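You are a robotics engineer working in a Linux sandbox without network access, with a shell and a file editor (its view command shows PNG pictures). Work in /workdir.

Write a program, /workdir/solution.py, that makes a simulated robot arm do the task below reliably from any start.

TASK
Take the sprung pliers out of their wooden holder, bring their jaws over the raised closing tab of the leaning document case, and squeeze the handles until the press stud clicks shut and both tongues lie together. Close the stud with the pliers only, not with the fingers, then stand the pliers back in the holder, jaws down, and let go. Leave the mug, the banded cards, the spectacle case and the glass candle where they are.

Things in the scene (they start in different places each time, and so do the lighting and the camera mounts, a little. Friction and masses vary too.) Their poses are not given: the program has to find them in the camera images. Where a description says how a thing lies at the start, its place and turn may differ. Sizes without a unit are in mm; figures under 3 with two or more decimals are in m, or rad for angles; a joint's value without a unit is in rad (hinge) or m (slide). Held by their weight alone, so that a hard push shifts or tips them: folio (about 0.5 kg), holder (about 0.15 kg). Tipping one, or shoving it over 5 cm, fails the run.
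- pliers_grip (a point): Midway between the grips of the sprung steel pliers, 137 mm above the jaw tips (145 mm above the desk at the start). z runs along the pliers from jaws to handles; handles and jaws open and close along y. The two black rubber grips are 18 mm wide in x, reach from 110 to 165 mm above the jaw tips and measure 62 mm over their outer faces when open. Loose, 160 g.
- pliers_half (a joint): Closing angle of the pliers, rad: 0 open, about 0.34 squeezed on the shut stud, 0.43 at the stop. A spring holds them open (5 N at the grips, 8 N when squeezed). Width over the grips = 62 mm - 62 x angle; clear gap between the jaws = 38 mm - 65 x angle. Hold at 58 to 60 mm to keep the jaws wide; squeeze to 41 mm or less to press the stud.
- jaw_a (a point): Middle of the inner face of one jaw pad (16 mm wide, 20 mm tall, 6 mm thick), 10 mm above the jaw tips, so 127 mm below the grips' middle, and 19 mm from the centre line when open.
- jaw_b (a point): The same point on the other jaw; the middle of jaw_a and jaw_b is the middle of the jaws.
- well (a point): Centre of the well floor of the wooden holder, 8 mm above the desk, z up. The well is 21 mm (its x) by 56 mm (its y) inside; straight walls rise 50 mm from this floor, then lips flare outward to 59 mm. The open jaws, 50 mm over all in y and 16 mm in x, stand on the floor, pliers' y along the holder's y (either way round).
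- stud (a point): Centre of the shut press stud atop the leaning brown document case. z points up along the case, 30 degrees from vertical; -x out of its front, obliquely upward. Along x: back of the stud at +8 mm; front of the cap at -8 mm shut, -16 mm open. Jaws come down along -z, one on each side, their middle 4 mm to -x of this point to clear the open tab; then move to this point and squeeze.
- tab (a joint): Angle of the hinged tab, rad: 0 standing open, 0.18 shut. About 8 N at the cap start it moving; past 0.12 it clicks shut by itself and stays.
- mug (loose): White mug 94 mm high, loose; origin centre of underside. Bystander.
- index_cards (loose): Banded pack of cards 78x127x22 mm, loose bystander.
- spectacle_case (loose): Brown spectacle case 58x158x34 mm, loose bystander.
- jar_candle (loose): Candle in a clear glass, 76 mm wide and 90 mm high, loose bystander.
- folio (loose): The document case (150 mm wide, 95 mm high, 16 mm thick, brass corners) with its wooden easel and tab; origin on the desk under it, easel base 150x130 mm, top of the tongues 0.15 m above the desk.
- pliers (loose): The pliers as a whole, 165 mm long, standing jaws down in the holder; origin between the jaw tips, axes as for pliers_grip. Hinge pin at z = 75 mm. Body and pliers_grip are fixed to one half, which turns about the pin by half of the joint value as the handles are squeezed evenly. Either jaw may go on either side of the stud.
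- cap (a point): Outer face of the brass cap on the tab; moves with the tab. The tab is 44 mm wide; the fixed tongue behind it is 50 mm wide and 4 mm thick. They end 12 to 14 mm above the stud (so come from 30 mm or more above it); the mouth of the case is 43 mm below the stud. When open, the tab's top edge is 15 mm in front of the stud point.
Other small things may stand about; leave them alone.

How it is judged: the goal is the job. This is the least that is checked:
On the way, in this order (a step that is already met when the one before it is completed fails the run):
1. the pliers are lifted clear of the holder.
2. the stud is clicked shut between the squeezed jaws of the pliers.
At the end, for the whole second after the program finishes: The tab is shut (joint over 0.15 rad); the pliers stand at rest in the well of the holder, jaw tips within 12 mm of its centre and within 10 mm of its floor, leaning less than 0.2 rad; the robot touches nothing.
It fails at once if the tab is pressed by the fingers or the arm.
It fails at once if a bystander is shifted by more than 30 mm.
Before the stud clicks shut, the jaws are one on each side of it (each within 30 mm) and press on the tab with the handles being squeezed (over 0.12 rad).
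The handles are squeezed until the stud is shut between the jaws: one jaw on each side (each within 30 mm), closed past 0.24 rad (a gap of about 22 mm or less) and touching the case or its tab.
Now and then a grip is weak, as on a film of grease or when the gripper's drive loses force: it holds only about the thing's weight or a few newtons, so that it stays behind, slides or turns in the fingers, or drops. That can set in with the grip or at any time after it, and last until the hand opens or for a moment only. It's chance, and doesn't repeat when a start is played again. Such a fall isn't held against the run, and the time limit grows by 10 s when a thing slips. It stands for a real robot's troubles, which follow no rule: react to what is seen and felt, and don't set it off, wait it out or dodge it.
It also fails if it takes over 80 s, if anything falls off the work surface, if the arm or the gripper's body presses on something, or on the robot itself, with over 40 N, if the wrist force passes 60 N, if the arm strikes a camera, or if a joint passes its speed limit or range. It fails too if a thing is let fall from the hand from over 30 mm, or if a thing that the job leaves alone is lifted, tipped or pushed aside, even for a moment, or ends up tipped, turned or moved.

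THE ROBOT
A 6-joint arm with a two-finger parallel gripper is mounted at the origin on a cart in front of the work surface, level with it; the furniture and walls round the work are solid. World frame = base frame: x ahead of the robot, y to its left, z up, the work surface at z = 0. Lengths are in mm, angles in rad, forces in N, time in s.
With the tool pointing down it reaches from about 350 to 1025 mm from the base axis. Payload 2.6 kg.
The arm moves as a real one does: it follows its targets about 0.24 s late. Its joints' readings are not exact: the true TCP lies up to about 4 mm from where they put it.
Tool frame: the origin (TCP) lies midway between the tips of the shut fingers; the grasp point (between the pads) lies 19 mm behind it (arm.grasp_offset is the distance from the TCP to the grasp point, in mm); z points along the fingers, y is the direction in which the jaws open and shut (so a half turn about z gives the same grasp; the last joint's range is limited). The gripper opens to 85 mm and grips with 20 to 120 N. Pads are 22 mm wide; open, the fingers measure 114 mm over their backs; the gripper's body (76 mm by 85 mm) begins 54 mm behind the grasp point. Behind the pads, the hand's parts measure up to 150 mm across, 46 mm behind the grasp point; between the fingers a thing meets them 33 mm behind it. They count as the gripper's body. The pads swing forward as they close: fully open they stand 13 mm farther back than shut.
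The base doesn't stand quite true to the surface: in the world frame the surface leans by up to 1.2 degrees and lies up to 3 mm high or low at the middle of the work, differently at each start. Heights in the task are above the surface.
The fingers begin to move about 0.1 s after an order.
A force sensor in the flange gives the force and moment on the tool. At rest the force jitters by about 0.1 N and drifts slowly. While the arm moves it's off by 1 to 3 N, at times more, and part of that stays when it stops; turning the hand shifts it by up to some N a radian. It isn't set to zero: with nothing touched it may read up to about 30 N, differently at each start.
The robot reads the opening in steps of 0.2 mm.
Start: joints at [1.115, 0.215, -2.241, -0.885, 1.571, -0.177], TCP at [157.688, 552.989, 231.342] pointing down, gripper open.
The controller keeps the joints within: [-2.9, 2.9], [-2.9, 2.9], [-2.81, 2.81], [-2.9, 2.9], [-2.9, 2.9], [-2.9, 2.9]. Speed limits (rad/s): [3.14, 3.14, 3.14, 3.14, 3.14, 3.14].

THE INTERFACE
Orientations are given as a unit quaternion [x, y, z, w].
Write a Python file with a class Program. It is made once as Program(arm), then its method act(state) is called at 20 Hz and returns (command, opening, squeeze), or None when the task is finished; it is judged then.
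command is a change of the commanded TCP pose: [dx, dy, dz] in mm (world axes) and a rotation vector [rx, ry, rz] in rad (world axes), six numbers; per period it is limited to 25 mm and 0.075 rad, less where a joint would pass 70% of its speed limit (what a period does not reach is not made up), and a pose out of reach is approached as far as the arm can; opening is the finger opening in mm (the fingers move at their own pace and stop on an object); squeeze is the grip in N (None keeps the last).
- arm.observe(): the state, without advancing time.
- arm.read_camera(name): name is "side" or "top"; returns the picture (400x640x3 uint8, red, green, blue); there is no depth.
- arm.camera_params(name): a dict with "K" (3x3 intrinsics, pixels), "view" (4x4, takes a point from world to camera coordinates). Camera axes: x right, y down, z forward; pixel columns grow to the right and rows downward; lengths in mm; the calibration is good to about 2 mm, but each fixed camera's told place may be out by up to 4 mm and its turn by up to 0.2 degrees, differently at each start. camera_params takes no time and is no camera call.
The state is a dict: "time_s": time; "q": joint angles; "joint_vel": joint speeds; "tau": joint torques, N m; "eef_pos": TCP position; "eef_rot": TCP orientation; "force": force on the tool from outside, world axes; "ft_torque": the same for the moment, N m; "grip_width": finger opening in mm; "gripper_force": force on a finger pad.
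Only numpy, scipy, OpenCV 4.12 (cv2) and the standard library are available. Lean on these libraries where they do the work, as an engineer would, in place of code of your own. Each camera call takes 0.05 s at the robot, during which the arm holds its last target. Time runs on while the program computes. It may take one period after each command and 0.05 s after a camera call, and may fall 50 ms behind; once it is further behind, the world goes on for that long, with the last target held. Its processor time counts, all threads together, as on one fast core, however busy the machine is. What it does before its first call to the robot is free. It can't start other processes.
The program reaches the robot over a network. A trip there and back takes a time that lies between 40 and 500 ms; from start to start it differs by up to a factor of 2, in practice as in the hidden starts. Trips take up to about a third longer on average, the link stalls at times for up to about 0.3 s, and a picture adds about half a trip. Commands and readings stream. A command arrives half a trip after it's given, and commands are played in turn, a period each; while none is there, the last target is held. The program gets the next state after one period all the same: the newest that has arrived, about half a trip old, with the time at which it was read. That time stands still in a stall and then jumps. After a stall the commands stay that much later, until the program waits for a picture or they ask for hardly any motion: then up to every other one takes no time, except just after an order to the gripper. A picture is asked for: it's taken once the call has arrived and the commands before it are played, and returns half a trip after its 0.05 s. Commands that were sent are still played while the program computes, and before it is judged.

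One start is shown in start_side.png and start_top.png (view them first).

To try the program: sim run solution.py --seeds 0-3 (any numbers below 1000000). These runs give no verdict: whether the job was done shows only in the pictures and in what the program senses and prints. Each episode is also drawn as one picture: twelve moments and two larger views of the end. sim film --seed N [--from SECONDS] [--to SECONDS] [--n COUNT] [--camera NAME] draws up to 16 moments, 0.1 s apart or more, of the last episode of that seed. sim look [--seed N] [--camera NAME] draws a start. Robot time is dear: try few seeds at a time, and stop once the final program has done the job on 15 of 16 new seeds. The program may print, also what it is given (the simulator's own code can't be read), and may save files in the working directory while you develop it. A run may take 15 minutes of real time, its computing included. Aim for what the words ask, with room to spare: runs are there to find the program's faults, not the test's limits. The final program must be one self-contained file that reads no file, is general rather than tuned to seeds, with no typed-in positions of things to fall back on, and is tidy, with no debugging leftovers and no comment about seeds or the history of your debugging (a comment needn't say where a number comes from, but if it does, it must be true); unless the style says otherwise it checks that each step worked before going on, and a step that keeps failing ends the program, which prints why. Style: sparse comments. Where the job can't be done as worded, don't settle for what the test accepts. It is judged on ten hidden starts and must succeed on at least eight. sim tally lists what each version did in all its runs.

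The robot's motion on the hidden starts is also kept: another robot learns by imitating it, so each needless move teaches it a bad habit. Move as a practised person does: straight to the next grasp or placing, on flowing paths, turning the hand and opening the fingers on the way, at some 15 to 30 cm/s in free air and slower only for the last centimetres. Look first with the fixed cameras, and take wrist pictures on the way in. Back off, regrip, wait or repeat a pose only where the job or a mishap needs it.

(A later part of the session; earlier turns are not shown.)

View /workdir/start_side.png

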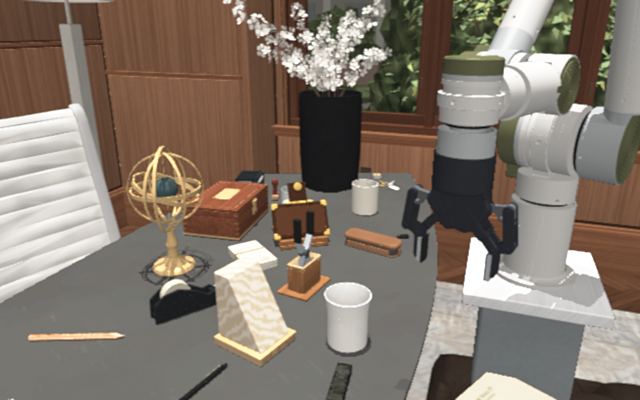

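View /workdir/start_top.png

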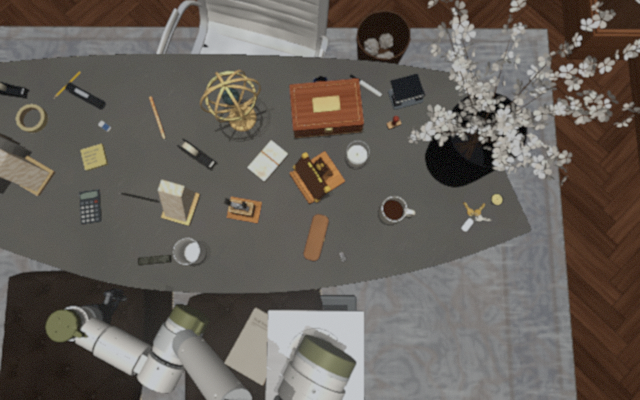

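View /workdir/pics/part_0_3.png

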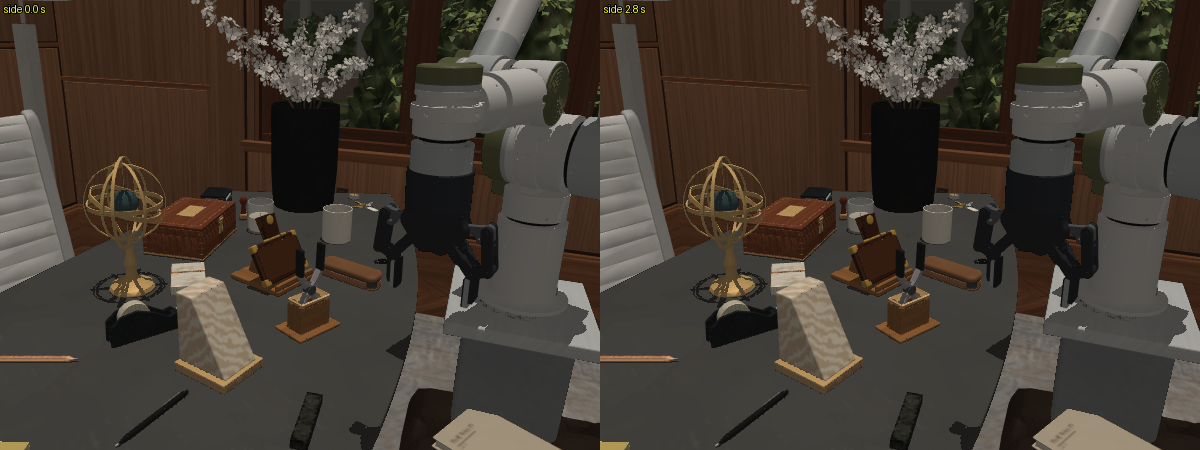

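```bash
cd /workdir; cat > dev/geo.py <<'E'
import numpy as np, cv2, pickle
from scipy.spatial.transform import Rotation as Rot
from scipy import ndimage
np.set_printoptions(precision=2,suppress=True,linewidth=170)
def pose(p=(0,0,0),r=(0,0,0)):
    T=np.eye(4);T[:3,:3]=cv2.Rodrigues(np.array(r,float))[0];T[:3,3]=p;return T
def apply(T,P): return np.asarray(P)@T[:3,:3].T+T[:3,3]
WOOD,BROWN,BRASS,PALE,STEEL,BLACK=(185,125,70),(70,38,22),(205,170,80),(200,165,110),(130,130,138),(25,25,25)
def prism(lo,hi,colour,T=np.eye(4),one=False):
    lo,hi=apply(T,lo),apply(T,hi);n=len(lo)
    F=[lo,hi]+[np.array([lo[i],lo[(i+1)%n],hi[(i+1)%n],hi[i]]) for i in range(n)]
    return F,colour,one
def rect(x,y,z): return [(x[0],y[0],z),(x[1],y[0],z),(x[1],y[1],z),(x[0],y[1],z)]
def box(x,y,z,colour,T=np.eye(4),one=False): return prism(rect(x,y,z[0]),rect(x,y,z[1]),colour,T,one)
def disc(x,r,colour,T,r2=None):
    a=np.arange(10)*np.pi/5
    return prism(*[np.c_[np.full(10,xx),rr*np.cos(a),rr*np.sin(a)] for xx,rr in zip(x,(r,r2 or r))],colour,T,True)
def pm(a): return (-a,a)
class Model:
    def __init__(s,parts,sort=False):
        V=[];s.sl=[];N=[];C=[];lab=[];col=[];pc=[];k=0
        for F,c,one in parts:
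            mid=np.vstack(F).mean(0)
            for i,f in enumerate(F):
                if i==0 or not one: col.append(c)
                n=np.cross(f[1]-f[0],f[2]-f[1]);n*=np.sign(n@(f.mean(0)-mid))
                N.append(n);C.append(f.mean(0));lab.append(len(col));pc.append(mid)
                V.append(f);s.sl.append(slice(k,k+len(f)));k+=len(f)
        s.V,s.N,s.C,s.lab,s.col,s.pc,s.sort=np.vstack(V),np.array(N),np.array(C),lab,np.array([(0,0,0)]+col,np.float32),np.array(pc),sort
SS=4
class View:
    def __init__(s,img,par,bg=None):
        s.img=img.astype(np.float32);s.K=np.array(par['K']);s.V=np.array(par['view']);s.bg=bg;s.blur=0.7
    def px(s,P):
        q=P@s.K.T;return q[...,:2]/q[...,2:]
    def labels(s,m,T,roi):
        x0,y0,x1,y1=roi
        eye=-T[:3,:3].T@T[:3,3]
        uv=np.round(((s.px(apply(T,m.V))-(x0,y0)+.5)*SS-.5)*16).astype(np.int32)
        L=np.zeros(((y1-y0)*SS,(x1-x0)*SS),np.uint8)
        vis=np.flatnonzero(((eye-m.C)*m.N).sum(1)>0)
        if m.sort: vis=vis[np.argsort(-np.linalg.norm(m.pc[vis]-eye,axis=1),kind='stable')]
        for i in vis: cv2.fillConvexPoly(L,uv[m.sl[i]],m.lab[i],8,4)
        return L
    def shrink(s,a): return cv2.GaussianBlur(cv2.resize(a,None,fx=1/SS,fy=1/SS,interpolation=cv2.INTER_AREA).astype(np.float32),(5,5),s.blur)
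    def roi(s,m,T,pad=6):
        uv=s.px(apply(T,m.V));a=np.maximum(uv.min(0)-pad,0).astype(int);b=np.minimum(uv.max(0)+pad+1,(640,400)).astype(int)
        return (*a,*b)
    def prepare(s,m,T):
        roi=s.roi(m,T);x0,y0,x1,y1=roi
        I=s.img[y0:y1,x0:x1];L=s.labels(m,T,roi);h,w=I.shape[:2]
        ids=np.flatnonzero(np.bincount(L.ravel()));n=len(ids)
        inv=np.zeros(256,int);inv[ids]=np.arange(n)
        cell=(np.arange(h*SS)//SS)[:,None]*w+np.arange(w*SS)//SS
        A=np.bincount((cell*n+inv[L]).ravel(),minlength=h*w*n).reshape(h,w,n).astype(np.float32)/SS**2
        A=cv2.GaussianBlur(A,(5,5),s.blur)
        near=cv2.dilate((A[...,0]<.7).astype(np.uint8),np.ones((3,3)))>0
        if s.bg is None: B=I[tuple(ndimage.distance_transform_edt(near,return_distances=False,return_indices=True))]
        else: B=s.bg[y0:y1,x0:x1]
        a=A[near][:,1:];y=(I-A[...,:1]*B)[near];wt=np.ones(len(a),np.float32)
        for _ in range(3):
            aw=a.T*wt;c=np.linalg.solve(aw@a+.3*np.eye(n-1),aw@y+.3*m.col[ids[1:]])
            e=((y-a@c)**2).sum(1);wt=(1/(1+e/25**2)).astype(np.float32)
        lut=np.zeros((256,1,4),np.uint8);lut[ids[1:],0,:3]=np.clip(c,0,255);lut[0,0,3]=255
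        def draw(m,T):
            L=s.labels(m,T,roi);r=s.shrink(cv2.LUT(cv2.merge([L]*4),lut))
            return r[...,:3]+r[...,3:]/255*B
        return draw,I,near,np.sqrt(wt)[:,None],np.log1p(e/25**2).mean()
FG=dict(sx=21,sz=138.5,bt=10,cx0=-8,cx1=8,cw=75,ctop=-43,cbot=-138,kx0=-10,kx1=10,ky0=60,ky1=77,kt0=-57,kt1=-41,kb0=-140,kb1=-125,
 hx=-6,hz=-41,hr=3,hw=40,capr=10,capx=-16,capz=0,lx0=-70,lx1=-58,lz=20,bx=75,by=65,tx0=2,ttop=13,stx0=10,stx1=45,sty=25)
def folio(g):
    S=pose((g['sx'],0,g['sz']),(0,np.pi/6,0))
    P=[box(pm(g['bx']),pm(g['by']),(0,g['bt']),WOOD)]
    P.append(prism(rect((-30,g['stx1']),pm(g['sty']),g['bt']),rect((0,g['stx0']),pm(g['sty']),80),WOOD))
    P.append(box((g['tx0'],g['tx0']+4),pm(25),(-43,g['ttop']),BROWN,S))
    P.append(disc((-3,g['tx0']),6,BRASS,S))
    tab=S@pose((g['capx'],0,g['capz']),(0,-.18,0))
    P.append(box((3,6),pm(22),(-42,12),BROWN,tab))
    P.append(disc((0,3),g['capr']*.8,BRASS,tab,g['capr']))
    kb=[box((g['kx0'],g['kx1']),(k*g['ky0'],k*g['ky1']),(g['kb0'],g['kb1']),BRASS,S) for k in(-1,1)]
    P+=kb
    P.append(box((g['cx0'],g['cx1']),pm(g['cw']),(g['cbot'],g['ctop']),BROWN,S))
    for k in(-1,1):
        P.append(box((g['kx0'],g['kx0']+2),(k*g['ky0'],k*g['ky1']),(g['kb0'],g['kb1']),BRASS,S))
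        P.append(box((g['kx0'],g['kx1']),(k*g['ky0'],k*g['ky1']),(g['kt0'],g['kt1']),BRASS,S))
    P.append(box((g['hx']-g['hr'],g['hx']+g['hr']),pm(g['hw']),(g['hz']-g['hr'],g['hz']+g['hr']),BRASS,S))
    P.append(box((g['lx0'],g['lx1']),pm(g['by']),(g['bt'],g['lz']),WOOD))
    return Model(P)
HG=dict(bx=35,by=52,bt=6,wx=17,wy=35,lx=20,ly=38,lz=67,lz0=60,ix=16,iy=34,gy=21,ax=6,aw=5,ay=24,pr=9,px=9,jy=11,gx=9,gtop=165,gbot=110,go=31)
def holder(g):
    P=[box(pm(g['bx']),pm(g['by']),(0,g['bt']),WOOD),box(pm(g['wx']),pm(g['wy']),(g['bt'],g['lz0']),WOOD),
      prism(rect(pm(g['wx']),pm(g['wy']),g['lz0']),rect(pm(g['lx']),pm(g['ly']),g['lz']),PALE),
      prism(rect(pm(g['ix']),pm(g['iy']),g['lz']-.1),rect(pm(g['ix']),pm(g['iy']),g['lz']),PALE)]
    T=pose((0,0,8));w=g['aw'];X=pm(g['ax'])
    for k in(-1,1): P.append(prism(rect(X,(k*g['jy']-w,k*g['jy']+w),52),rect(X,pm(w),75),STEEL,T))
    for k in(-1,1): P.append(prism(rect(X,pm(w),75),rect(X,(k*g['ay']-w,k*g['ay']+w),g['gbot']),STEEL,T))
    P.append(disc(pm(g['px']),g['pr'],(70,70,75),pose((0,0,83))))
    for k in(-1,1): P.append(box(pm(g['gx']),(k*g['gy'],k*g['go']),(g['gbot'],g['gtop']),BLACK,T))
    return Model(P)
def load(i):
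    d=pickle.load(open(f'/workdir/data/s{i}.pkl','rb'))
    return [View(d[c][0],d[c+'_p']) for c in('top','side')]
def ground(v,uv,z):
    C=np.linalg.inv(v.V);d=C[:3,:3]@np.linalg.solve(v.K,[*uv,1]);return C[:3,3]+d*(z-C[2,3])/d[2]
def obj(p): return pose(p[:3],(p[3],p[4],0))@pose(r=(0,0,p[5]))
E
cat > dev/fitgeo.py <<'E'
import sys;sys.path.insert(0,'dev')
from geo import *
# rough hand-read starts from the contact sheet
FO=[(256,230,20),(694,150,42),(1358,168,12),(196,505,72),(732,508,17),(1324,558,28),(345,858,25),(744,843,13),(1321,870,42),(303,1235,42),(765,1198,11),(1362,1245,0)]
HO=[(338,150,83),(932,170,32),(1128,268,35),(92,594,62),(859,555,30),(1087,610,48),(150,858,38),(859,882,82),(1164,908,45),(92,1190,87),(934,1256,63),(1078,1298,58)]
which=sys.argv[1];g,mk,I0=(FG,folio,FO) if which=='f' else (HG,holder,HO)
views=[load(i) for i in range(12)]
X=[]
for i,(u,v,a) in enumerate(I0):
    p=ground(views[i][0],((u%520)/2+190,(v%340)/2+110),8)
    X.append([p[0],p[1],0,0,0,np.radians(a-90 if which=='f' else a+90),0,0])
X=np.array(X);X0=X.copy()
keys=[k for k in g if k not in('capx','ctop','gtop','gbot','go','gx')];g0=dict(g)
st=np.array([.7,.7,.7,.008,.008,.012,.7,.7]);sg=np.array([50,50,4,.012,.012,1,5,5])
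def T(v,j,x): return pose((x[6]*j,x[7]*j,0))@v.V@obj(x)
for it in range(26):
    m=mk(g);dog=it>=10;ng=len(keys)*dog;n=96+ng;H=np.zeros((n,n));b=np.zeros(n);cs=[]
    ms=[(mk({**g,k:g[k]+.6}),mk({**g,k:g[k]-.6})) for k in keys] if dog else []
    for i in range(12):
        for j,v in enumerate(views[i]):
            if it<4 and j: continue
            x=X[i];draw,I,near,w,c=v.prepare(m,T(v,j,x));cs.append(c)
            r=((I-draw(m,T(v,j,x)))[near]*w).ravel()/40
            J=[((draw(m,T(v,j,x+d))-draw(m,T(v,j,x-d)))[near]*w).ravel()/(2*d.sum()) for d in np.diag(st)]
            J+=[((draw(a,T(v,j,x))-draw(bb,T(v,j,x)))[near]*w).ravel()/1.2 for a,bb in ms]
            J=np.array(J,float)/40;ix=np.r_[i*8:i*8+8,96:n];H[np.ix_(ix,ix)]+=J@J.T;b[ix]+=J@r
    pr=np.r_[np.tile(1/sg**2,12),np.full(ng,1/3**2)];dv=np.r_[(X0-X).ravel(),[g0[k]-g[k] for k in keys][:ng]]
    d=np.linalg.solve(H+np.diag(pr),b+pr*dv)*1.5;X+=d[:96].reshape(12,8)
    for k,dd in zip(keys,d[96:]): g[k]+=dd
    print(it,np.mean(cs),end='; ')
print();print({k:round(float(v),1) for k,v in g.items()});print(X*[1,1,1,57.3,57.3,57.3,1,1]);print(np.array(cs))
pickle.dump((g,X),open(f'data/geo_{which}.pkl','wb'))
m=mk(g);rows=[]
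for i in(2,3,5,9,10,0):
    row=[]
    for j,v in enumerate(views[i]):
        draw,I,*_=v.prepare(m,T(v,j,X[i]))
        row+=[cv2.resize(np.clip(a,0,255).astype(np.uint8),(300,260),interpolation=cv2.INTER_CUBIC) for a in(I,draw(m,T(v,j,X[i])))]
    rows.append(np.hstack(row))
cv2.imwrite(f'pics/G{which}.png',np.vstack(rows)[...,::-1])
E
export OMP_NUM_THREADS=1; time (python3 dev/fitgeo.py f > f.txt 2>&1 & python3 dev/fitgeo.py h > h.txt 2>&1; wait); cat f.txt h.txt; rm f.txt h.txt
```

```text
0 0.4762371964922066; 1 0.4282673613001237; 2 0.40949755481460826; 3 0.4033243863527028; 4 0.5620563274154787; 5 0.5336604236321898; 6 0.521439140246807; 7 0.5147947250927533; 8 0.5071934303395328; 9 0.5022556899895384; 10 0.497807004895298; 11 0.4382021329848804; 12 0.4136902893293963; 13 0.3998916451577687; 14 0.3928003010240877; 15 0.3904695221396391; 16 0.38678835419769814; 17 0.3854909777507321; 18 0.3846384138579517; 19 0.38414258313116106; 20 0.384788933518406; 21 0.3841428856020365; 22 0.38367499341338945; 23 0.38320295502552987; 24 0.3823101808565464; 25 0.38180087956124237; 
{'sx': 19.6, 'sz': 134.2, 'bt': 8.2, 'cx0': -1.7, 'cx1': 6.8, 'cw': 74.3, 'ctop': -43.0, 'cbot': -137.6, 'kx0': -5.9, 'kx1': 8.0, 'ky0': 60.4, 'ky1': 75.4, 'kt0': -54.4, 'kt1': -41.4, 'kb0': -137.2, 'kb1': -123.4, 'hx': -5.5, 'hz': -41.5, 'hr': 2.4, 'hw': 39.3, 'capr': 11.5, 'capx': -16.0, 'capz': -0.0, 'lx0': -71.4, 'lx1': -57.1, 'lz': 16.7, 'bx': 74.2, 'by': 64.4, 'tx0': 1.6, 'ttop': 12.6, 'stx0': 8.7, 'stx1': 53.2, 'sty': 26.3}
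[[ 460.38   11.06    0.63    0.92    0.37  -66.99    3.55    1.09]
 [ 563.47  128.01    2.66    0.59    1.59  -46.03   -0.83   -2.41]
 [ 541.38 -107.99   -0.07    0.74   -0.28  -78.81   -1.33    4.28]
 [ 552.53   99.92   -3.16    0.5    -0.71  -19.28    0.01   -7.72]
 [ 574.43   61.67   -1.28    0.34    1.23  -74.21   -3.97   -3.81]
 [ 470.15  -51.27   -2.31    1.63    0.16  -63.56   -0.62   -4.76]
 [ 527.14 -163.2    -5.11    0.29    0.65  -65.42    3.21   -9.29]
 [ 550.55   27.28    4.46    1.39   -0.39  -77.25    0.65   -2.03]
 [ 519.41  -54.17   10.28    0.16    0.63  -47.53   -0.19    1.02]
 [ 475.58  -66.03   -5.08    1.21    2.06  -43.01    0.43   -5.57]
 [ 532.67   -3.68   -2.58    1.04    0.89  -80.      0.28   -4.34]
 [ 473.47 -113.17   -3.17   -0.27   -0.36  -90.44  -12.72   -6.28]]
[0.33 0.24 0.22 0.85 0.52 0.49 0.16 0.58 0.24 0.79 0.23 0.4  0.17 0.32 0.22 0.58 0.22 0.52 0.26 0.46 0.19 0.44 0.43 0.3 ]
0 0.6956068694296628; 1 0.6581256629916608; 2 0.6419534019696811; 3 0.6303191192090688; 4 0.6670347061377199; 5 0.652113667865948; 6 0.6423705324005557; 7 0.6294954182143478; 8 0.6203973151573116; 9 0.6138696945962854; 10 0.6068135298114802; 11 0.53597174816844; 12 0.48802283419995324; 13 0.45962505569415635; 14 0.448837034842251; 15 0.44145945554208027; 16 0.4376802676936038; 17 0.4326584140894086; 18 0.42950720951021343; 19 0.4275677033621659; 20 0.42607173846445284; 21 0.4243667445199614; 22 0.42468858254833153; 23 0.4230206224635242; 24 0.4236768357886033; 25 0.42224175833541944; 
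{'bx': 37.6, 'by': 54.9, 'bt': 4.1, 'wx': 19.1, 'wy': 37.8, 'lx': 22.6, 'ly': 38.6, 'lz': 66.4, 'lz0': 60.8, 'ix': 12.2, 'iy': 31.3, 'gy': 24.4, 'ax': 6.4, 'aw': 5.1, 'ay': 26.3, 'pr': 8.2, 'px': 8.3, 'jy': 14.8, 'gx': 9.0, 'gtop': 165.0, 'gbot': 110.0, 'go': 31.0}
[[ 595.41 -128.01   -1.65    0.93   -0.    170.98    3.8     1.73]
 [ 524.51 -274.65   -3.51   -0.84    0.89  122.24   -0.05   -6.75]
 [ 384.43  289.48    1.37    1.24   -0.29  127.08   -0.42    2.79]
 [ 401.    278.54   -0.19    0.06   -1.27  151.4    -1.24    1.25]
 [ 486.79 -152.2     3.56   -0.64    0.93  119.01   -7.34    1.82]
 [ 390.92  351.62    3.58    1.23   -0.06  138.83    0.78   -2.36]
 [ 520.44  172.23    0.96    0.01    0.34  131.9     0.96   -0.67]
 [ 482.05 -165.79   -0.22    0.82   -0.83  168.15    0.76    0.39]
 [ 460.92  212.87   -1.47    0.05    0.25  134.09    1.     -6.39]
 [ 549.16  299.61   -3.28    0.1     0.39  177.18    2.25    6.88]
 [ 423.39 -292.2     0.17    0.04    0.41  151.44   -0.96    2.56]
 [ 381.5   364.95    2.42    2.58   -2.3   151.34   -0.81    2.08]]
[0.33 0.58 0.55 0.36 0.82 0.47 0.3  0.29 0.25 0.29 0.23 0.42 0.32 0.43 0.25 0.28 0.4  0.45 0.57 0.64 0.3  0.24 0.61 0.78]

real	0m24.585s
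user	0m37.730s
sys	0m0.335s
```

View /workdir/pics/Gf.png

View /workdir/pics/Gh.png

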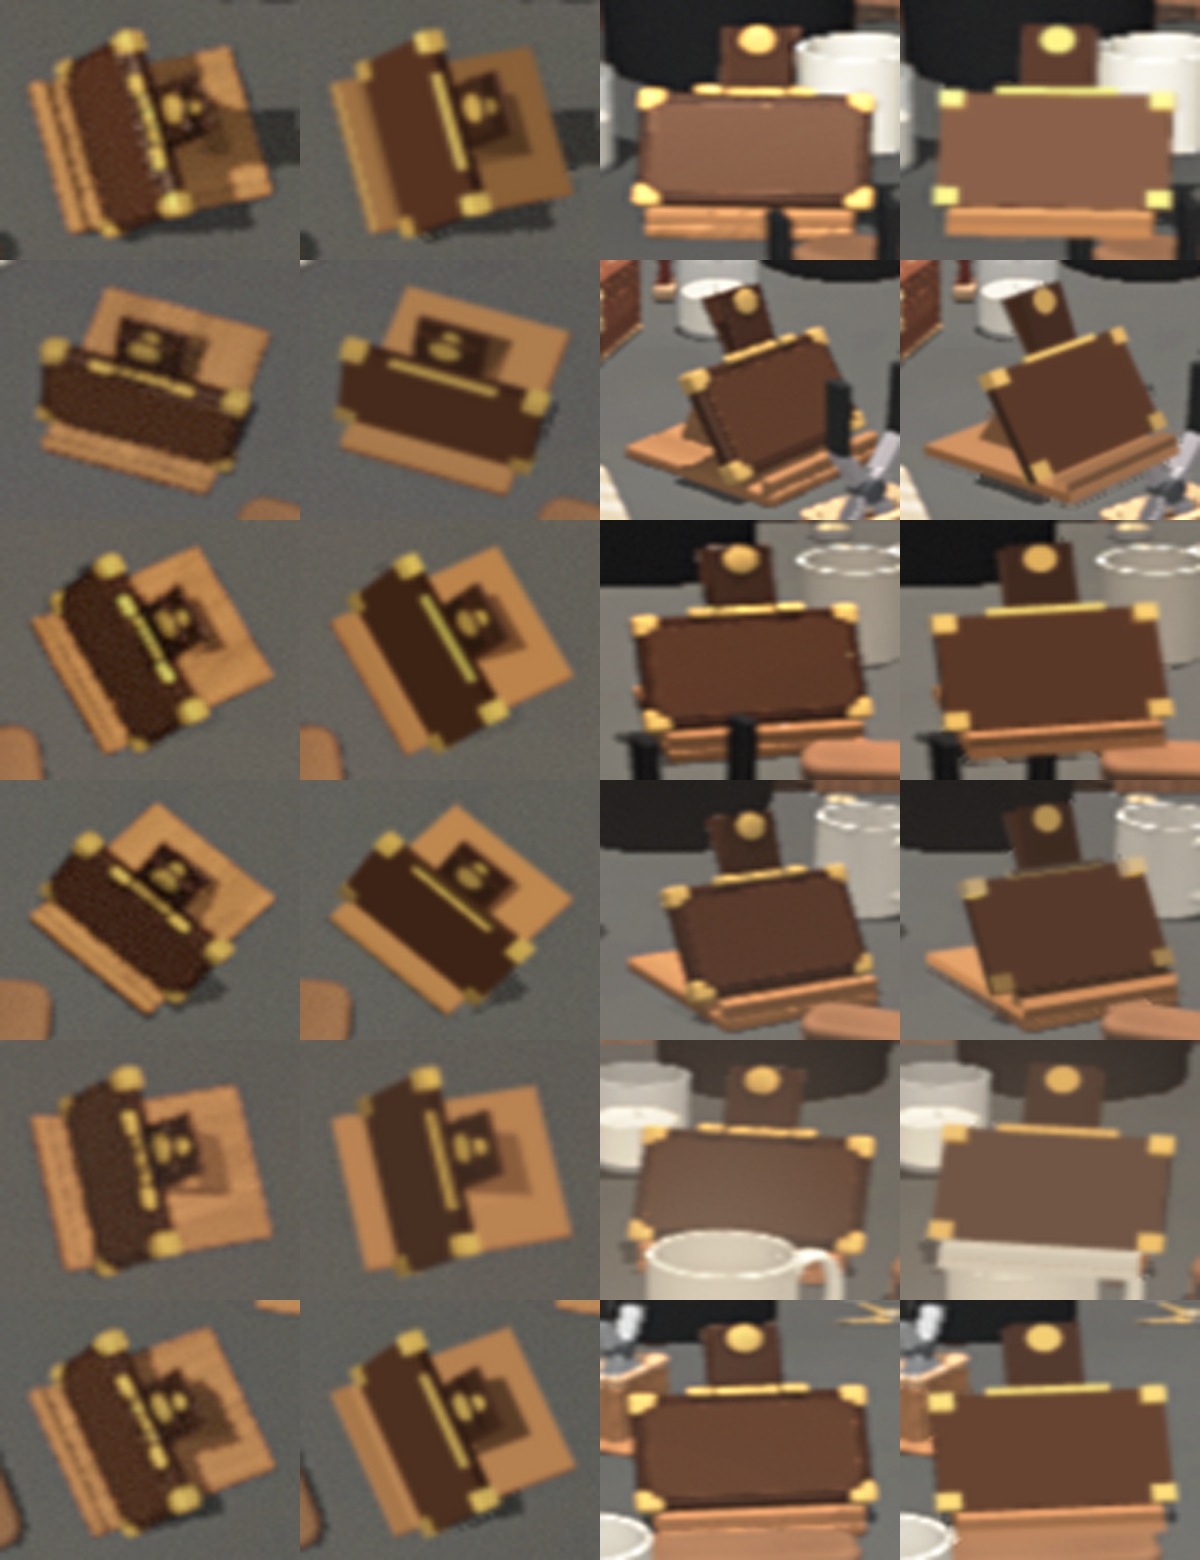

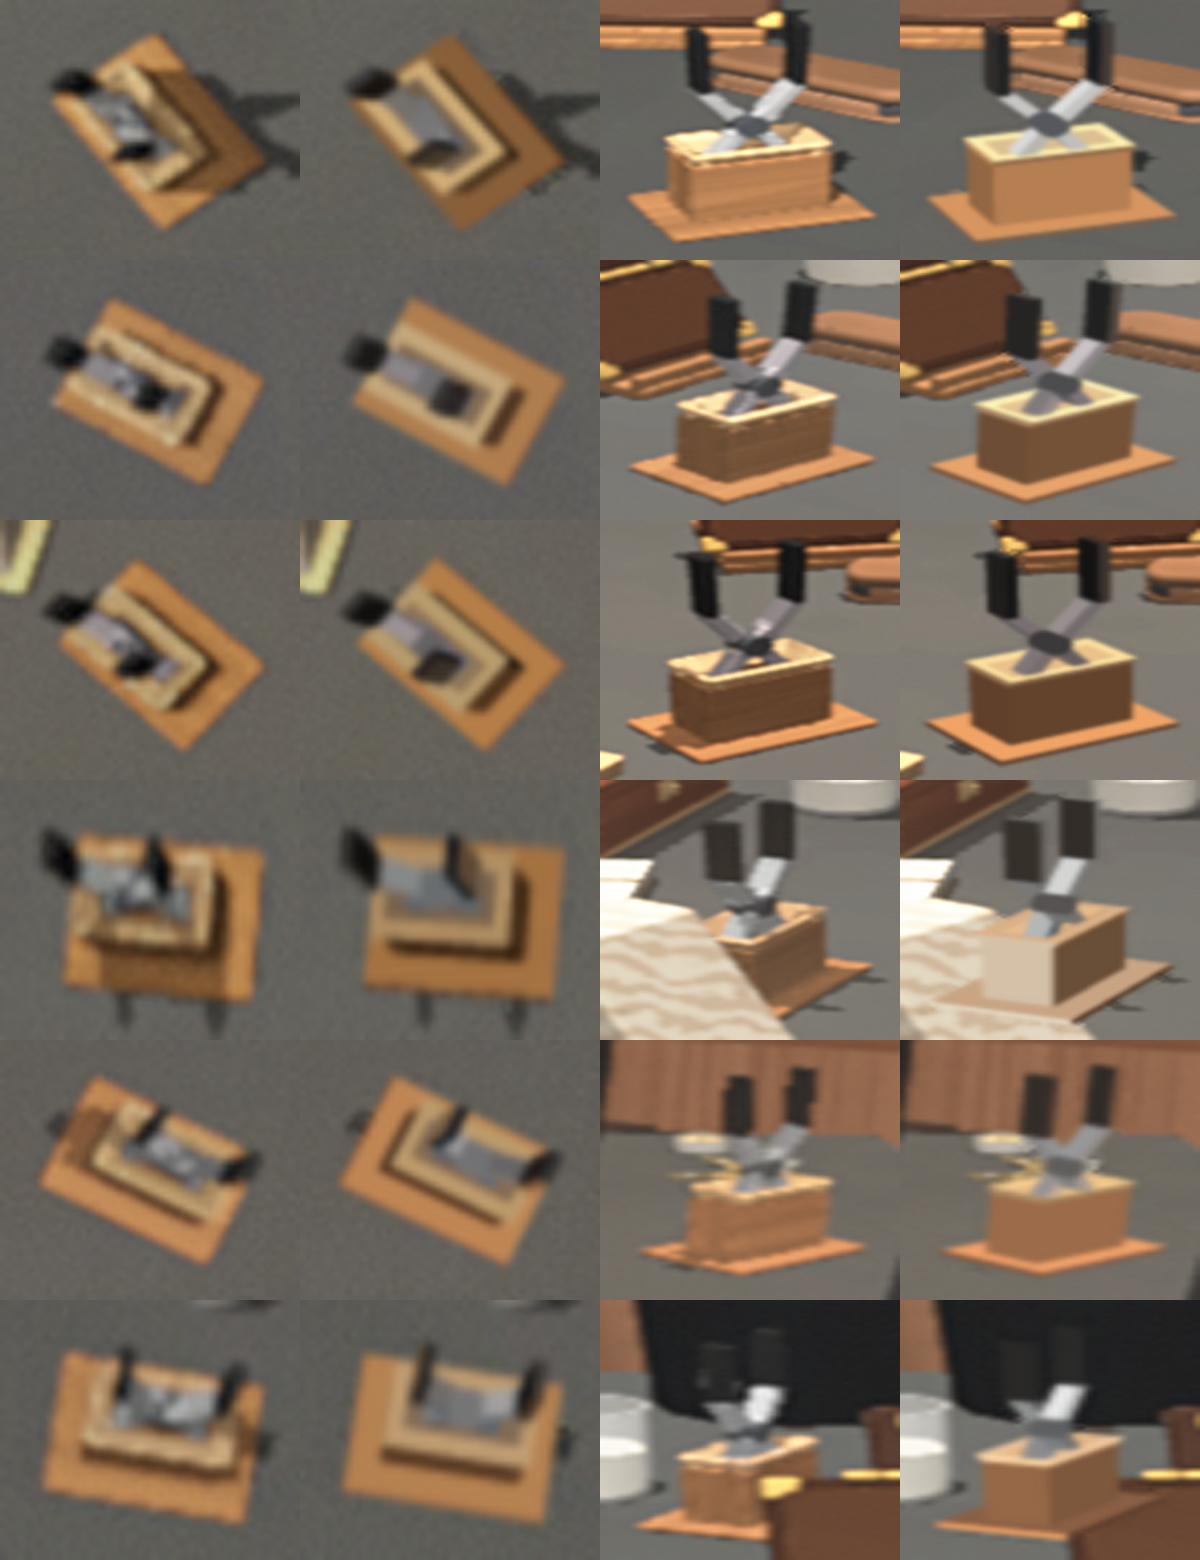

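```bash
cd /workdir; cat > dev/vis.py <<'E'
import numpy as np
import cv2
from scipy import ndimage

cv2.setNumThreads(1)

WOOD, PALE, BROWN, BRASS = (185, 125, 70), (205, 170, 115), (75, 42, 26), (205, 168, 80)
STEEL, PIN, BLACK, DESK = (135, 135, 142), (70, 70, 75), (25, 25, 25), (95, 95, 92)
FINE = 4  # supersampling of the drawn models


def pose(p=(0, 0, 0), r=(0, 0, 0)):
    T = np.eye(4)
    T[:3, :3] = cv2.Rodrigues(np.array(r, float))[0]
    T[:3, 3] = p
    return T


def apply(T, points):
    return np.asarray(points, float) @ T[:3, :3].T + T[:3, 3]


def shifted(T, d):
    return pose(d) @ T


def pm(a):
    return -a, a


def rect(x, y, z):
    return [(x[0], y[0], z), (x[1], y[0], z), (x[1], y[1], z), (x[0], y[1], z)]


def prism(low, high, colour, T=np.eye(4), smooth=False):
    low, high = apply(T, low), apply(T, high)
    sides = [np.array([low[i - 1], low[i], high[i], high[i - 1]]) for i in range(len(low))]
    return [low, high] + sides, colour, smooth


def box(x, y, z, colour, T=np.eye(4)):
    return prism(rect(x, y, z[0]), rect(x, y, z[1]), colour, T)


def disc(x, radii, colour, T):
    a = np.linspace(0, 2 * np.pi, 10, endpoint=False)
    ends = [np.c_[np.full(10, u), r * np.cos(a), r * np.sin(a)] for u, r in zip(x, radii)]
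    return prism(*ends, colour, T, smooth=True)


class Model:
    """Convex parts, painted in the given order or, if by_depth, from far to near."""

    def __init__(self, parts, by_depth=False):
        faces, normals, centres, colours = [], [], [], [(0, 0, 0)]
        self.labels = []
        for polygons, colour, smooth in parts:
            centre = np.vstack(polygons).mean(0)
            for i, f in enumerate(polygons):
                if i == 0 or not smooth:
                    colours.append(colour)
                n = np.cross(f[1] - f[0], f[2] - f[1])
                normals.append(n * np.sign(n @ (f.mean(0) - centre)))
                faces.append(f)
                centres.append(centre)
                self.labels.append(len(colours) - 1)
        self.points = np.vstack(faces)
        self.starts = np.cumsum([0] + [len(f) for f in faces])
        self.normals, self.centres = np.array(normals), np.array(centres)
        self.colours = np.array(colours, np.float32)
        self.by_depth = by_depth


def features(rgb):
    r, g, b = cv2.split(rgb)
    return cv2.merge([(r + g + b) / 4, r - b, r - g])


class View:
    """One picture with its camera; poses of models are fitted to it by drawing and comparing."""

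    def __init__(self, picture, params, background=None):
        self.picture = np.asarray(picture, np.float32)
        self.K, self.view = np.array(params["K"], float), np.array(params["view"], float)
        self.camera = np.linalg.inv(self.view)
        self.eye = self.camera[:3, 3]
        self.background = background

    def project(self, points):
        q = apply(self.view, points) @ self.K.T
        return q[..., :2] / q[..., 2:]

    def ray(self, pixel):
        return self.camera[:3, :3] @ np.linalg.solve(self.K, [*pixel, 1])

    def at_height(self, pixel, z):
        d = self.ray(pixel)
        return self.eye + d * (z - self.eye[2]) / d[2]

    def window(self, points, margin):
        uv = self.project(points)
        size = self.picture.shape[1::-1]
        low = np.clip(uv.min(0) - margin, 0, np.subtract(size, 8)).astype(int)
        high = np.clip(uv.max(0) + margin + 1, low + 8, size).astype(int)
        return np.s_[low[1]:high[1], low[0]:high[0]]

    def labels(self, model, T, window):
        rows, cols = window
        uv = (self.project(apply(T, model.points)) - (cols.start, rows.start) + .5) * FINE - .5
        uv = np.round(uv * 16).astype(np.int32)
        eye = (self.eye - T[:3, 3]) @ T[:3, :3]
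        front = np.flatnonzero(((eye - model.points[model.starts[:-1]]) * model.normals).sum(1) > 0)
        if model.by_depth:
            front = front[np.argsort(-np.linalg.norm(model.centres[front] - eye, axis=1))]
        out = np.zeros(((rows.stop - rows.start) * FINE, (cols.stop - cols.start) * FINE), np.uint8)
        for i in front:
            cv2.fillConvexPoly(out, uv[model.starts[i]:model.starts[i + 1]], model.labels[i], 8, 4)
        return out

    def draw(self, model, T, window, colours, behind):
        table = np.zeros((256, 1, 4), np.uint8)
        table[:len(colours), 0, :3] = np.clip(colours, 0, 255)
        table[0, 0] = 0, 0, 0, 255
        fine = cv2.LUT(cv2.merge([self.labels(model, T, window)] * 4), table)
        out = cv2.resize(fine, None, fx=1 / FINE, fy=1 / FINE, interpolation=cv2.INTER_AREA)
        out = cv2.GaussianBlur(out.astype(np.float32), (5, 5), BLUR)
        clear = out[..., 3:] / 255
        return out[..., :3] + clear * np.float32(behind), 1 - clear[..., 0]

    def match(self, model, T, area=None, reach=7, behind=DESK):
        """Correlation of the drawn model with the picture, and the pose moved to its peak."""
        points = apply(T, model.points)
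        window = self.window(points, 3)
        area = area or self.window(points, 3 + reach)
        drawn, cover = self.draw(model, T, window, model.colours, behind)
        mask = None if reach is None else cv2.dilate((cover > .3).astype(np.uint8), None)
        score = cv2.matchTemplate(features(self.picture[area]), features(drawn), cv2.TM_CCOEFF_NORMED, mask=mask)
        _, best, _, peak = cv2.minMaxLoc(np.nan_to_num(score, posinf=0))
        pixel = self.project(T[:3, 3]) + peak + (area[1].start - window[1].start, area[0].start - window[0].start)
        return best, shifted(T, self.eye + self.ray(pixel) * apply(self.view, T[:3, 3])[2] - T[:3, 3])

    def shade(self, model, T):
        """Estimates the colour of each face and of what is behind, and how well each pixel agrees."""
        window = self.window(apply(T, model.points), 5)
        seen, labels = self.picture[window], self.labels(model, T, window)
        h, w = seen.shape[:2]
        used = np.union1d([0, 1], np.flatnonzero(np.bincount(labels.ravel())))
        index = np.zeros(256, int)
        index[used] = np.arange(len(used))
        cell = (np.arange(h * FINE) // FINE)[:, None] * w + np.arange(w * FINE) // FINE
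        share = np.bincount((cell * len(used) + index[labels]).ravel(), minlength=h * w * len(used))
        share = cv2.GaussianBlur(share.reshape(h, w, -1).astype(np.float32) / FINE ** 2, (5, 5), BLUR)
        near = cv2.dilate((share[..., 0] < .7).astype(np.uint8), None) > 0
        if self.background is None:
            behind = seen[tuple(ndimage.distance_transform_edt(near, return_distances=False, return_indices=True))]
        else:
            behind = self.background[window]
        A, y = share[near][:, 1:], (seen - share[..., :1] * behind)[near]
        usual = model.colours[used[1:]]
        weight = np.ones(len(A), np.float32)
        for _ in range(3):
            Aw = A.T * weight
            found = np.linalg.solve(Aw @ A + .3 * np.eye(len(usual)), Aw @ y + .3 * usual)
            lit = usual * np.clip((found * usual).sum(1) / (usual ** 2).sum(1), .3, 2.2)[:, None]
            found = lit + np.clip(found - lit, -20, 20)
            weight = 1 / (1 + ((y - A @ found) ** 2).sum(1) / 30 ** 2)
        colours = model.colours.copy()
        colours[used[1:]] = found
        return window, colours, behind, near, weight

    def fit(self, model, T0, spread, rounds=8):
        """Robust Gauss-Newton on the pose; spread is the prior for shift and turn in the model's frame."""
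        steps = np.array([.7, .7, .7, .01, .01, .015])
        prior = np.diag(1 / np.square(spread))
        x = np.zeros(6)
        for i in range(rounds):
            at = lambda d: T0 @ pose(x[:3] + d[:3], x[3:] + d[3:])
            window, colours, behind, near, weight = self.shade(model, at(np.zeros(6)))
            scale = np.sqrt(weight)[:, None] / 40
            error = lambda d: ((self.picture[window] - self.draw(model, at(d), window, colours, behind)[0])[near] * scale).ravel()
            J = np.array([(error(-d) - error(d)) / (2 * d.sum()) for d in np.diag(steps)])
            step = np.linalg.solve(J @ J.T + prior, J @ error(np.zeros(6)) - prior @ x)
            x = x + step * (1.6 if i < rounds - 1 else 1)
            if np.abs(step / steps).max() < .1:
                break
        return T0 @ pose(x[:3], x[3:]), weight.mean()

BLUR=.7
def search(view, model, height):
    """Best place and turn of an upright model within the arm's reach in the top view."""
    area = view.window(rect((280, 850), pm(520), 0), 0)
    middle = view.at_height(((area[1].start + area[1].stop) / 2, (area[0].start + area[0].stop) / 2), height)
    tries = [view.match(model, pose(middle, (0, 0, yaw)), area, None) for yaw in np.arange(0, 2 * np.pi, np.pi / 15)]
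    tries.sort(key=lambda t: -t[0])
    again = []
    for _, T in tries[:6]:
        T = shifted(T, view.at_height(view.project(T[:3, 3]), height) - T[:3, 3])
        again += [view.match(model, T @ pose(r=(0, 0, turn))) for turn in (-.1, 0, .1)]
    score, T = max(again, key=lambda t: t[0])
    return score, shifted(T, view.at_height(view.project(T[:3, 3]), height) - T[:3, 3])
E
sed -i 's/area = area or self.window(points, 3 + reach)/area = area or self.window(points, 3 + reach)/' dev/vis.py
cat > dev/fitgeo2.py <<'E'
import sys,pickle,time;sys.path.insert(0,'dev')
from vis import *
import vis
np.set_printoptions(precision=2,suppress=True,linewidth=170)
FG={'sx': 19.6, 'sz': 136, 'bt': 8.2, 'cx0': -6, 'cx1': 8, 'cw': 74.3, 'ctop': -43.0, 'cbot': -137.6, 'kx0': -8, 'kx1': 9.0, 'ky0': 60.4, 'ky1': 75.4, 'kt0': -55.4, 'kt1': -41.4, 'kb0': -138.2, 'kb1': -123.4, 'hx': -6.5, 'hz': -41.5, 'hr': 2.8, 'hw': 39.3, 'capr': 11.5, 'capx': -16.0, 'capz': -0.0, 'lx0': -71.4, 'lx1': -57.1, 'lz': 16.7, 'bx': 74.2, 'by': 64.4, 'tx0': 1.6, 'ttop': 12.6, 'stx0': 8.7, 'stx1': 53.2, 'sty': 26.3}
HG={'bx': 37.6, 'by': 54.9, 'bt': 4.1, 'wx': 19.1, 'wy': 37.8, 'lx': 22.6, 'ly': 38.6, 'lz': 66.4, 'lz0': 60.8, 'ix': 12.2, 'iy': 31.3, 'gy': 23, 'ax': 6.4, 'aw': 5.1, 'ay': 26.3, 'pr': 8.2, 'px': 8.3, 'jy': 14.8, 'gx': 9.0, 'gtop': 165.0, 'gbot': 110.0, 'go': 31.0}
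def folio(g):
    S=pose((g['sx'],0,g['sz']),(0,np.pi/6,0))
    P=[box(pm(g['bx']),pm(g['by']),(0,g['bt']),WOOD)]
    P.append(prism(rect((-30,g['stx1']),pm(g['sty']),g['bt']),rect((0,g['stx0']),pm(g['sty']),80),WOOD))
    P.append(box((g['tx0'],g['tx0']+4),pm(25),(-43,g['ttop']),BROWN,S))
    P.append(disc((-3,g['tx0']),(6,6),BRASS,S))
    tab=S@pose((g['capx'],0,g['capz']),(0,-.18,0))
    P.append(box((3,6),pm(22),(-42,12),BROWN,tab))
    P.append(disc((0,3),(g['capr']*.8,g['capr']),BRASS,tab))
    P+=[box((g['kx0'],g['kx1']),(k*g['ky0'],k*g['ky1']),(g['kb0'],g['kb1']),BRASS,S) for k in(-1,1)]
    P.append(box((g['cx0'],g['cx1']),pm(g['cw']),(g['cbot'],g['ctop']),BROWN,S))
    for k in(-1,1):
        P.append(box((g['kx0'],g['kx0']+2),(k*g['ky0'],k*g['ky1']),(g['kb0'],g['kb1']),BRASS,S))
        P.append(box((g['kx0'],g['kx1']),(k*g['ky0'],k*g['ky1']),(g['kt0'],g['kt1']),BRASS,S))
    P.append(box((g['hx']-g['hr'],g['hx']+g['hr']),pm(g['hw']),(g['hz']-g['hr'],g['hz']+g['hr']),BRASS,S))
    P.append(box((g['lx0'],g['lx1']),pm(g['by']),(g['bt'],g['lz']),WOOD))
    return Model(P)
def holder(g):
    P=[box(pm(g['bx']),pm(g['by']),(0,g['bt']),WOOD),box(pm(g['wx']),pm(g['wy']),(g['bt'],g['lz0']),WOOD),
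      prism(rect(pm(g['wx']),pm(g['wy']),g['lz0']),rect(pm(g['lx']),pm(g['ly']),g['lz']),PALE),
      prism(rect(pm(g['ix']),pm(g['iy']),g['lz']-.1),rect(pm(g['ix']),pm(g['iy']),g['lz']),PALE)]
    T=pose((0,0,8));w=g['aw'];X=pm(g['ax'])
    for k in(-1,1): P.append(prism(rect(X,(k*g['jy']-w,k*g['jy']+w),52),rect(X,pm(w),75),STEEL,T))
    for k in(-1,1): P.append(prism(rect(X,pm(w),75),rect(X,(k*g['ay']-w,k*g['ay']+w),g['gbot']),STEEL,T))
    P.append(disc(pm(g['px']),(g['pr'],)*2,PIN,pose((0,0,83))))
    for k in(-1,1): P.append(box(pm(g['gx']),(k*g['gy'],k*g['go']),(g['gbot'],g['gtop']),BLACK,T))
    return Model(P)
def load(i):
    d=pickle.load(open(f'/workdir/data/s{i}.pkl','rb'))
    return [View(d[c][0],d[c+'_p']) for c in('top','side')]
which=sys.argv[1];g,mk=(FG,folio) if which=='f' else (HG,holder)
views=[load(i) for i in range(12)];m=mk(g);TT=[]
for i,(top,side) in enumerate(views):
    t=time.process_time();sc,T=search(top,m,0);t1=time.process_time()
    T,q=top.fit(m,T,(8,8,3,.012,.012,.2));s2,Ts=side.match(m,T);Ts,q2=side.fit(m,Ts,(5,5,5,.012,.012,.03))
    print(i,np.array([sc,q,s2,q2,t1-t,time.process_time()-t1]),T[:3,3],np.degrees(np.arctan2(T[1,0],T[0,0])).round(1),apply(side.view,Ts[:3,3])-apply(side.view,T[:3,3]),np.degrees(cv2.Rodrigues(Ts[:3,:3]@T[:3,:3].T)[0].ravel()))
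    TT.append([T,Ts])
# shape + poses; the views share the turn and, loosely, the place
keys=[k for k in g if k not in('capx','capz','ctop','gtop','gbot','go','gx')];g0=dict(g)
st=np.array([.7,.7,.7,.008,.008,.012,.7,.7]);sg=np.array([50,50,4,.012,.012,1,5,5])
X=np.array([[*a[:2,3],0,0,0,np.arctan2(a[1,0],a[0,0]),*(v[1].view[:2,:3]@(b-a)[:3,3])] for (a,b),v in zip(TT,views)]);X0=X.copy();X0[:,6:]=0
def T(v,j,x): return shifted(pose(x[:3],(x[3],x[4],0))@pose(r=(0,0,x[5])),j*v.camera[:3,:2]@x[6:])
for it in range(22):
    m=mk(g);dog=it>=4;ng=len(keys)*dog;n=96+ng;H=np.zeros((n,n));b=np.zeros(n);cs=[]
    ms=[(mk({**g,k:g[k]+.6}),mk({**g,k:g[k]-.6})) for k in keys] if dog else []
    for i in range(12):
        for j,v in enumerate(views[i]):
            x=X[i];win,col,beh,near,w=v.shade(m,T(v,j,x));cs.append(w.mean());w=np.sqrt(w)[:,None];I=v.picture[win]
            draw=lambda m,T:v.draw(m,T,win,col,beh)[0]
            r=((I-draw(m,T(v,j,x)))[near]*w).ravel()/40
            J=[((draw(m,T(v,j,x+d))-draw(m,T(v,j,x-d)))[near]*w).ravel()/(2*d.sum()) for d in np.diag(st)]
            J+=[((draw(a,T(v,j,x))-draw(bb,T(v,j,x)))[near]*w).ravel()/1.2 for a,bb in ms]
            J=np.array(J,float)/40;ix=np.r_[i*8:i*8+8,96:n];H[np.ix_(ix,ix)]+=J@J.T;b[ix]+=J@r
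    pr=np.r_[np.tile(1/sg**2,12),np.full(ng,1/3**2)];dv=np.r_[(X0-X).ravel(),[g0[k]-g[k] for k in keys][:ng]]
    d=np.linalg.solve(H+np.diag(pr),b+pr*dv)*1.5;X+=d[:96].reshape(12,8)
    for k,dd in zip(keys,d[96:]): g[k]+=dd
print({k:round(float(v),1) for k,v in g.items()});print(X*[1,1,1,57.3,57.3,57.3,1,1]);print(np.array(cs))
m=mk(g)
for bl in(.4,.5,.6,.7,.8,.9):
    vis.BLUR=bl;print(bl,[np.mean([views[i][j].shade(m,T(views[i][j],j,X[i]))[4].mean() for i in range(12)]).round(3) for j in(0,1)])
E
export OMP_NUM_THREADS=1; time (python3 dev/fitgeo2.py f > f.txt 2>&1 & python3 dev/fitgeo2.py h > h.txt 2>&1; wait); cat f.txt h.txt; rm f.txt h.txt
```

```text
0 [0.83 0.8  0.84 0.86 0.31 0.18] [460.94   9.39  -6.23] -67.0 [ 4.2  -2.35  1.08] [ 1.6   0.54 -0.76]
1 [0.88 0.85 0.58 0.71 0.31 0.2 ] [566.42 127.66  -6.36] -46.0 [-0.75 -7.86 17.32] [ 0.46  0.1  -0.08]
2 [0.74 0.73 0.7  0.76 0.31 0.14] [ 540.55 -108.31    0.42] -78.7 [-2.92  6.72  1.39] [ 0.86 -0.33  0.45]
3 [0.89 0.87 0.7  0.74 0.27 0.19] [555.   100.38 -11.48] -18.7 [  1.09 -13.76  -4.5 ] [-0.07 -0.15 -0.63]
4 [0.85 0.82 0.56 0.7  0.27 0.17] [575.78  61.09  -7.4 ] -74.0 [-2.48 -5.71  5.19] [ 2.06  1.6  -1.61]
5 [0.9  0.83 0.67 0.81 0.28 0.18] [470.44 -53.07  -4.47] -64.0 [-0.9  -4.16  4.  ] [1.56 0.31 0.54]
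6 [0.91 0.88 0.82 0.83 0.29 0.15] [ 527.29 -164.35   -2.94] -65.4 [ 2.42 -5.1   0.91] [1.04 0.41 0.2 ]
7 [0.86 0.84 0.58 0.73 0.27 0.17] [552.26  26.56  -4.77] -76.9 [ 2.02 -8.54  1.22] [0.44 0.16 0.05]
8 [0.93 0.84 0.68 0.75 0.28 0.17] [522.08 -54.95  -4.34] -47.7 [  0.76 -10.68   7.26] [ 0.36 -0.29  1.25]
9 [0.93 0.84 0.79 0.85 0.28 0.18] [476.93 -67.62  -2.06] -43.1 [0.02 5.2  2.95] [ 1.38 -0.11  1.85]
10 [0.88 0.87 0.58 0.72 0.28 0.16] [533.28  -4.75  -3.2 ] -80.4 [-0.13 -2.26  8.22] [1.34 0.55 1.68]
11 [0.8  0.75 0.77 0.83 0.26 0.13] [ 473.14 -113.28   -0.14] -90.0 [-13.59  -1.27   3.66] [1.36 0.23 0.24]
{'sx': 18.7, 'sz': 132.3, 'bt': 6.4, 'cx0': -0.6, 'cx1': 7.1, 'cw': 74.3, 'ctop': -43.0, 'cbot': -137.9, 'kx0': -4.8, 'kx1': 8.4, 'ky0': 60.3, 'ky1': 75.4, 'kt0': -54.4, 'kt1': -41.2, 'kb0': -137.1, 'kb1': -123.0, 'hx': -5.3, 'hz': -41.6, 'hr': 2.4, 'hw': 39.3, 'capr': 11.5, 'capx': -16.0, 'capz': -0.0, 'lx0': -73.0, 'lx1': -57.0, 'lz': 14.3, 'bx': 74.4, 'by': 64.4, 'tx0': 2.3, 'ttop': 12.4, 'stx0': 6.9, 'stx1': 53.7, 'sty': 26.1}
[[ 460.04   11.03    4.05    1.25    0.59  -67.08    3.33    2.3 ]
 [ 564.82  129.11   -2.69    0.82    1.81  -46.2     0.6    -9.65]
 [ 540.44 -108.13    8.21    0.88   -0.39  -78.53   -2.53   10.02]
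 [ 552.21  100.01   -1.03    0.61   -0.35  -19.31    0.06   -7.82]
 [ 574.24   61.83    1.43    0.73    1.28  -74.2    -4.38   -3.28]
 [ 469.6   -51.29    1.57    1.98    0.42  -63.66   -0.97   -3.16]
 [ 526.22 -162.69    2.68    0.66    0.76  -65.42    2.21   -4.08]
 [ 551.73   27.76    0.69    1.84   -0.34  -77.03    1.8    -7.58]
 [ 521.26  -54.21   -0.48    0.61    0.96  -47.45    1.64  -10.79]
 [ 475.69  -66.26   -1.71    0.6     1.75  -42.94    1.27    1.  ]
 [ 532.76   -3.57   -1.95    1.43    0.98  -80.03    0.44   -5.71]
 [ 473.57 -113.63   -1.41   -0.34   -0.49  -90.2   -12.76   -6.66]]
[0.83 0.87 0.88 0.71 0.73 0.77 0.9  0.75 0.86 0.71 0.87 0.82 0.9  0.83 0.87 0.75 0.88 0.77 0.86 0.87 0.89 0.74 0.77 0.84]
0.4 [np.float64(0.823), np.float64(0.777)]
0.5 [np.float64(0.84), np.float64(0.785)]
0.6 [np.float64(0.851), np.float64(0.787)]
0.7 [np.float64(0.854), np.float64(0.785)]
0.8 [np.float64(0.852), np.float64(0.78)]
0.9 [np.float64(0.847), np.float64(0.774)]
0 [0.85 0.83 0.82 0.75 0.31 0.1 ] [ 596.08 -128.36   -2.82] 170.4 [3.84 1.87 6.62] [0.99 0.75 1.12]
1 [0.77 0.74 0.83 0.81 0.32 0.1 ] [ 524.41 -274.16   -4.11] 122.7 [ 0.61 -7.55  6.08] [-0.37  0.56 -0.73]
2 [0.73 0.6  0.86 0.75 0.31 0.16] [384.96 289.18  -1.07] 125.9 [ 0.85  1.81 11.16] [ 0.45  0.13 -0.64]
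3 [0.89 0.84 0.74 0.83 0.31 0.16] [400.64 279.67  -2.85] 151.8 [-1.32 -2.28 -2.15] [-1.01 -0.82 -0.78]
4 [0.84 0.85 0.82 0.85 0.32 0.1 ] [ 487.18 -152.34    1.06] 119.2 [-6.74 -0.51  0.89] [-0.71 -0.2  -0.27]
5 [0.87 0.85 0.7  0.79 0.32 0.17] [390.99 351.41   4.84] 138.0 [ 0.81 -1.18  0.71] [-0.07 -0.28  0.55]
6 [0.88 0.82 0.84 0.78 0.32 0.13] [520.07 172.19   4.35] 131.5 [ 0.56  1.58 -0.81] [-1.29 -0.39  0.23]
7 [0.85 0.84 0.71 0.85 0.32 0.08] [ 482.87 -166.59   -7.85] 167.7 [ 1.87 -6.44  0.91] [-0.11 -0.15 -0.15]
8 [0.86 0.8  0.68 0.79 0.31 0.13] [460.44 212.7    1.78] 133.9 [ 0.74 -2.98  5.11] [-0.43 -0.1   0.03]
9 [0.79 0.7  0.63 0.62 0.3  0.14] [549.08 299.84  -1.81] -3.5 [2.67 9.76 9.4 ] [0.25 1.22 0.68]
10 [0.84 0.83 0.8  0.85 0.31 0.1 ] [ 423.53 -292.46   -0.96] 151.3 [-0.32  1.41  4.12] [-0.37  0.01  0.04]
11 [0.86 0.72 0.79 0.77 0.32 0.17] [379.32 363.18   0.92] 151.1 [-12.62   4.43  -1.43] [0.84 0.02 0.51]
{'bx': 37.6, 'by': 55.0, 'bt': 4.0, 'wx': 19.3, 'wy': 37.7, 'lx': 22.6, 'ly': 38.9, 'lz': 66.5, 'lz0': 61.2, 'ix': 12.2, 'iy': 31.0, 'gy': 24.7, 'ax': 6.4, 'aw': 5.3, 'ay': 26.0, 'pr': 8.6, 'px': 8.1, 'jy': 15.6, 'gx': 9.0, 'gtop': 165.0, 'gbot': 110.0, 'go': 31.0}
[[ 597.07 -128.66   -9.21    0.97   -0.    170.98    4.75   -4.65]
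 [ 523.71 -273.63    1.97   -0.67    0.96  122.39   -0.5    -1.78]
 [ 385.36  289.7    -1.35    0.92   -0.6   126.94    0.18    0.21]
 [ 400.74  278.04    2.06    0.19   -1.29  151.67   -1.85    3.62]
 [ 487.3  -152.75   -1.62   -0.68    0.95  119.01   -6.79   -2.74]
 [ 390.8   351.39    2.7     1.13   -0.2   138.98    0.48   -3.08]
 [ 519.96  172.26    1.91   -0.1     0.48  131.64    0.51    0.21]
 [ 481.73 -165.51    1.62    1.02   -0.55  168.02    0.54    2.07]
 [ 460.12  212.31    2.11    0.11    0.37  133.9     0.43   -2.88]
 [ 549.14  299.39   -5.36   -0.28    0.81   -2.94    2.77    5.5 ]
 [ 423.47 -293.19   -3.48    0.11    0.56  151.49   -1.16   -0.6 ]
 [ 379.5   364.03   -0.44    0.85    0.02  151.92  -12.51    3.12]]
[0.83 0.74 0.74 0.82 0.61 0.77 0.84 0.84 0.86 0.84 0.85 0.8  0.82 0.79 0.85 0.85 0.8  0.79 0.7  0.62 0.84 0.86 0.72 0.77]
0.4 [np.float64(0.748), np.float64(0.768)]
0.5 [np.float64(0.77), np.float64(0.783)]
0.6 [np.float64(0.783), np.float64(0.79)]
0.7 [np.float64(0.787), np.float64(0.792)]
0.8 [np.float64(0.785), np.float64(0.79)]
0.9 [np.float64(0.779), np.float64(0.785)]

real	0m30.161s
user	0m48.412s
sys	0m1.068s
```

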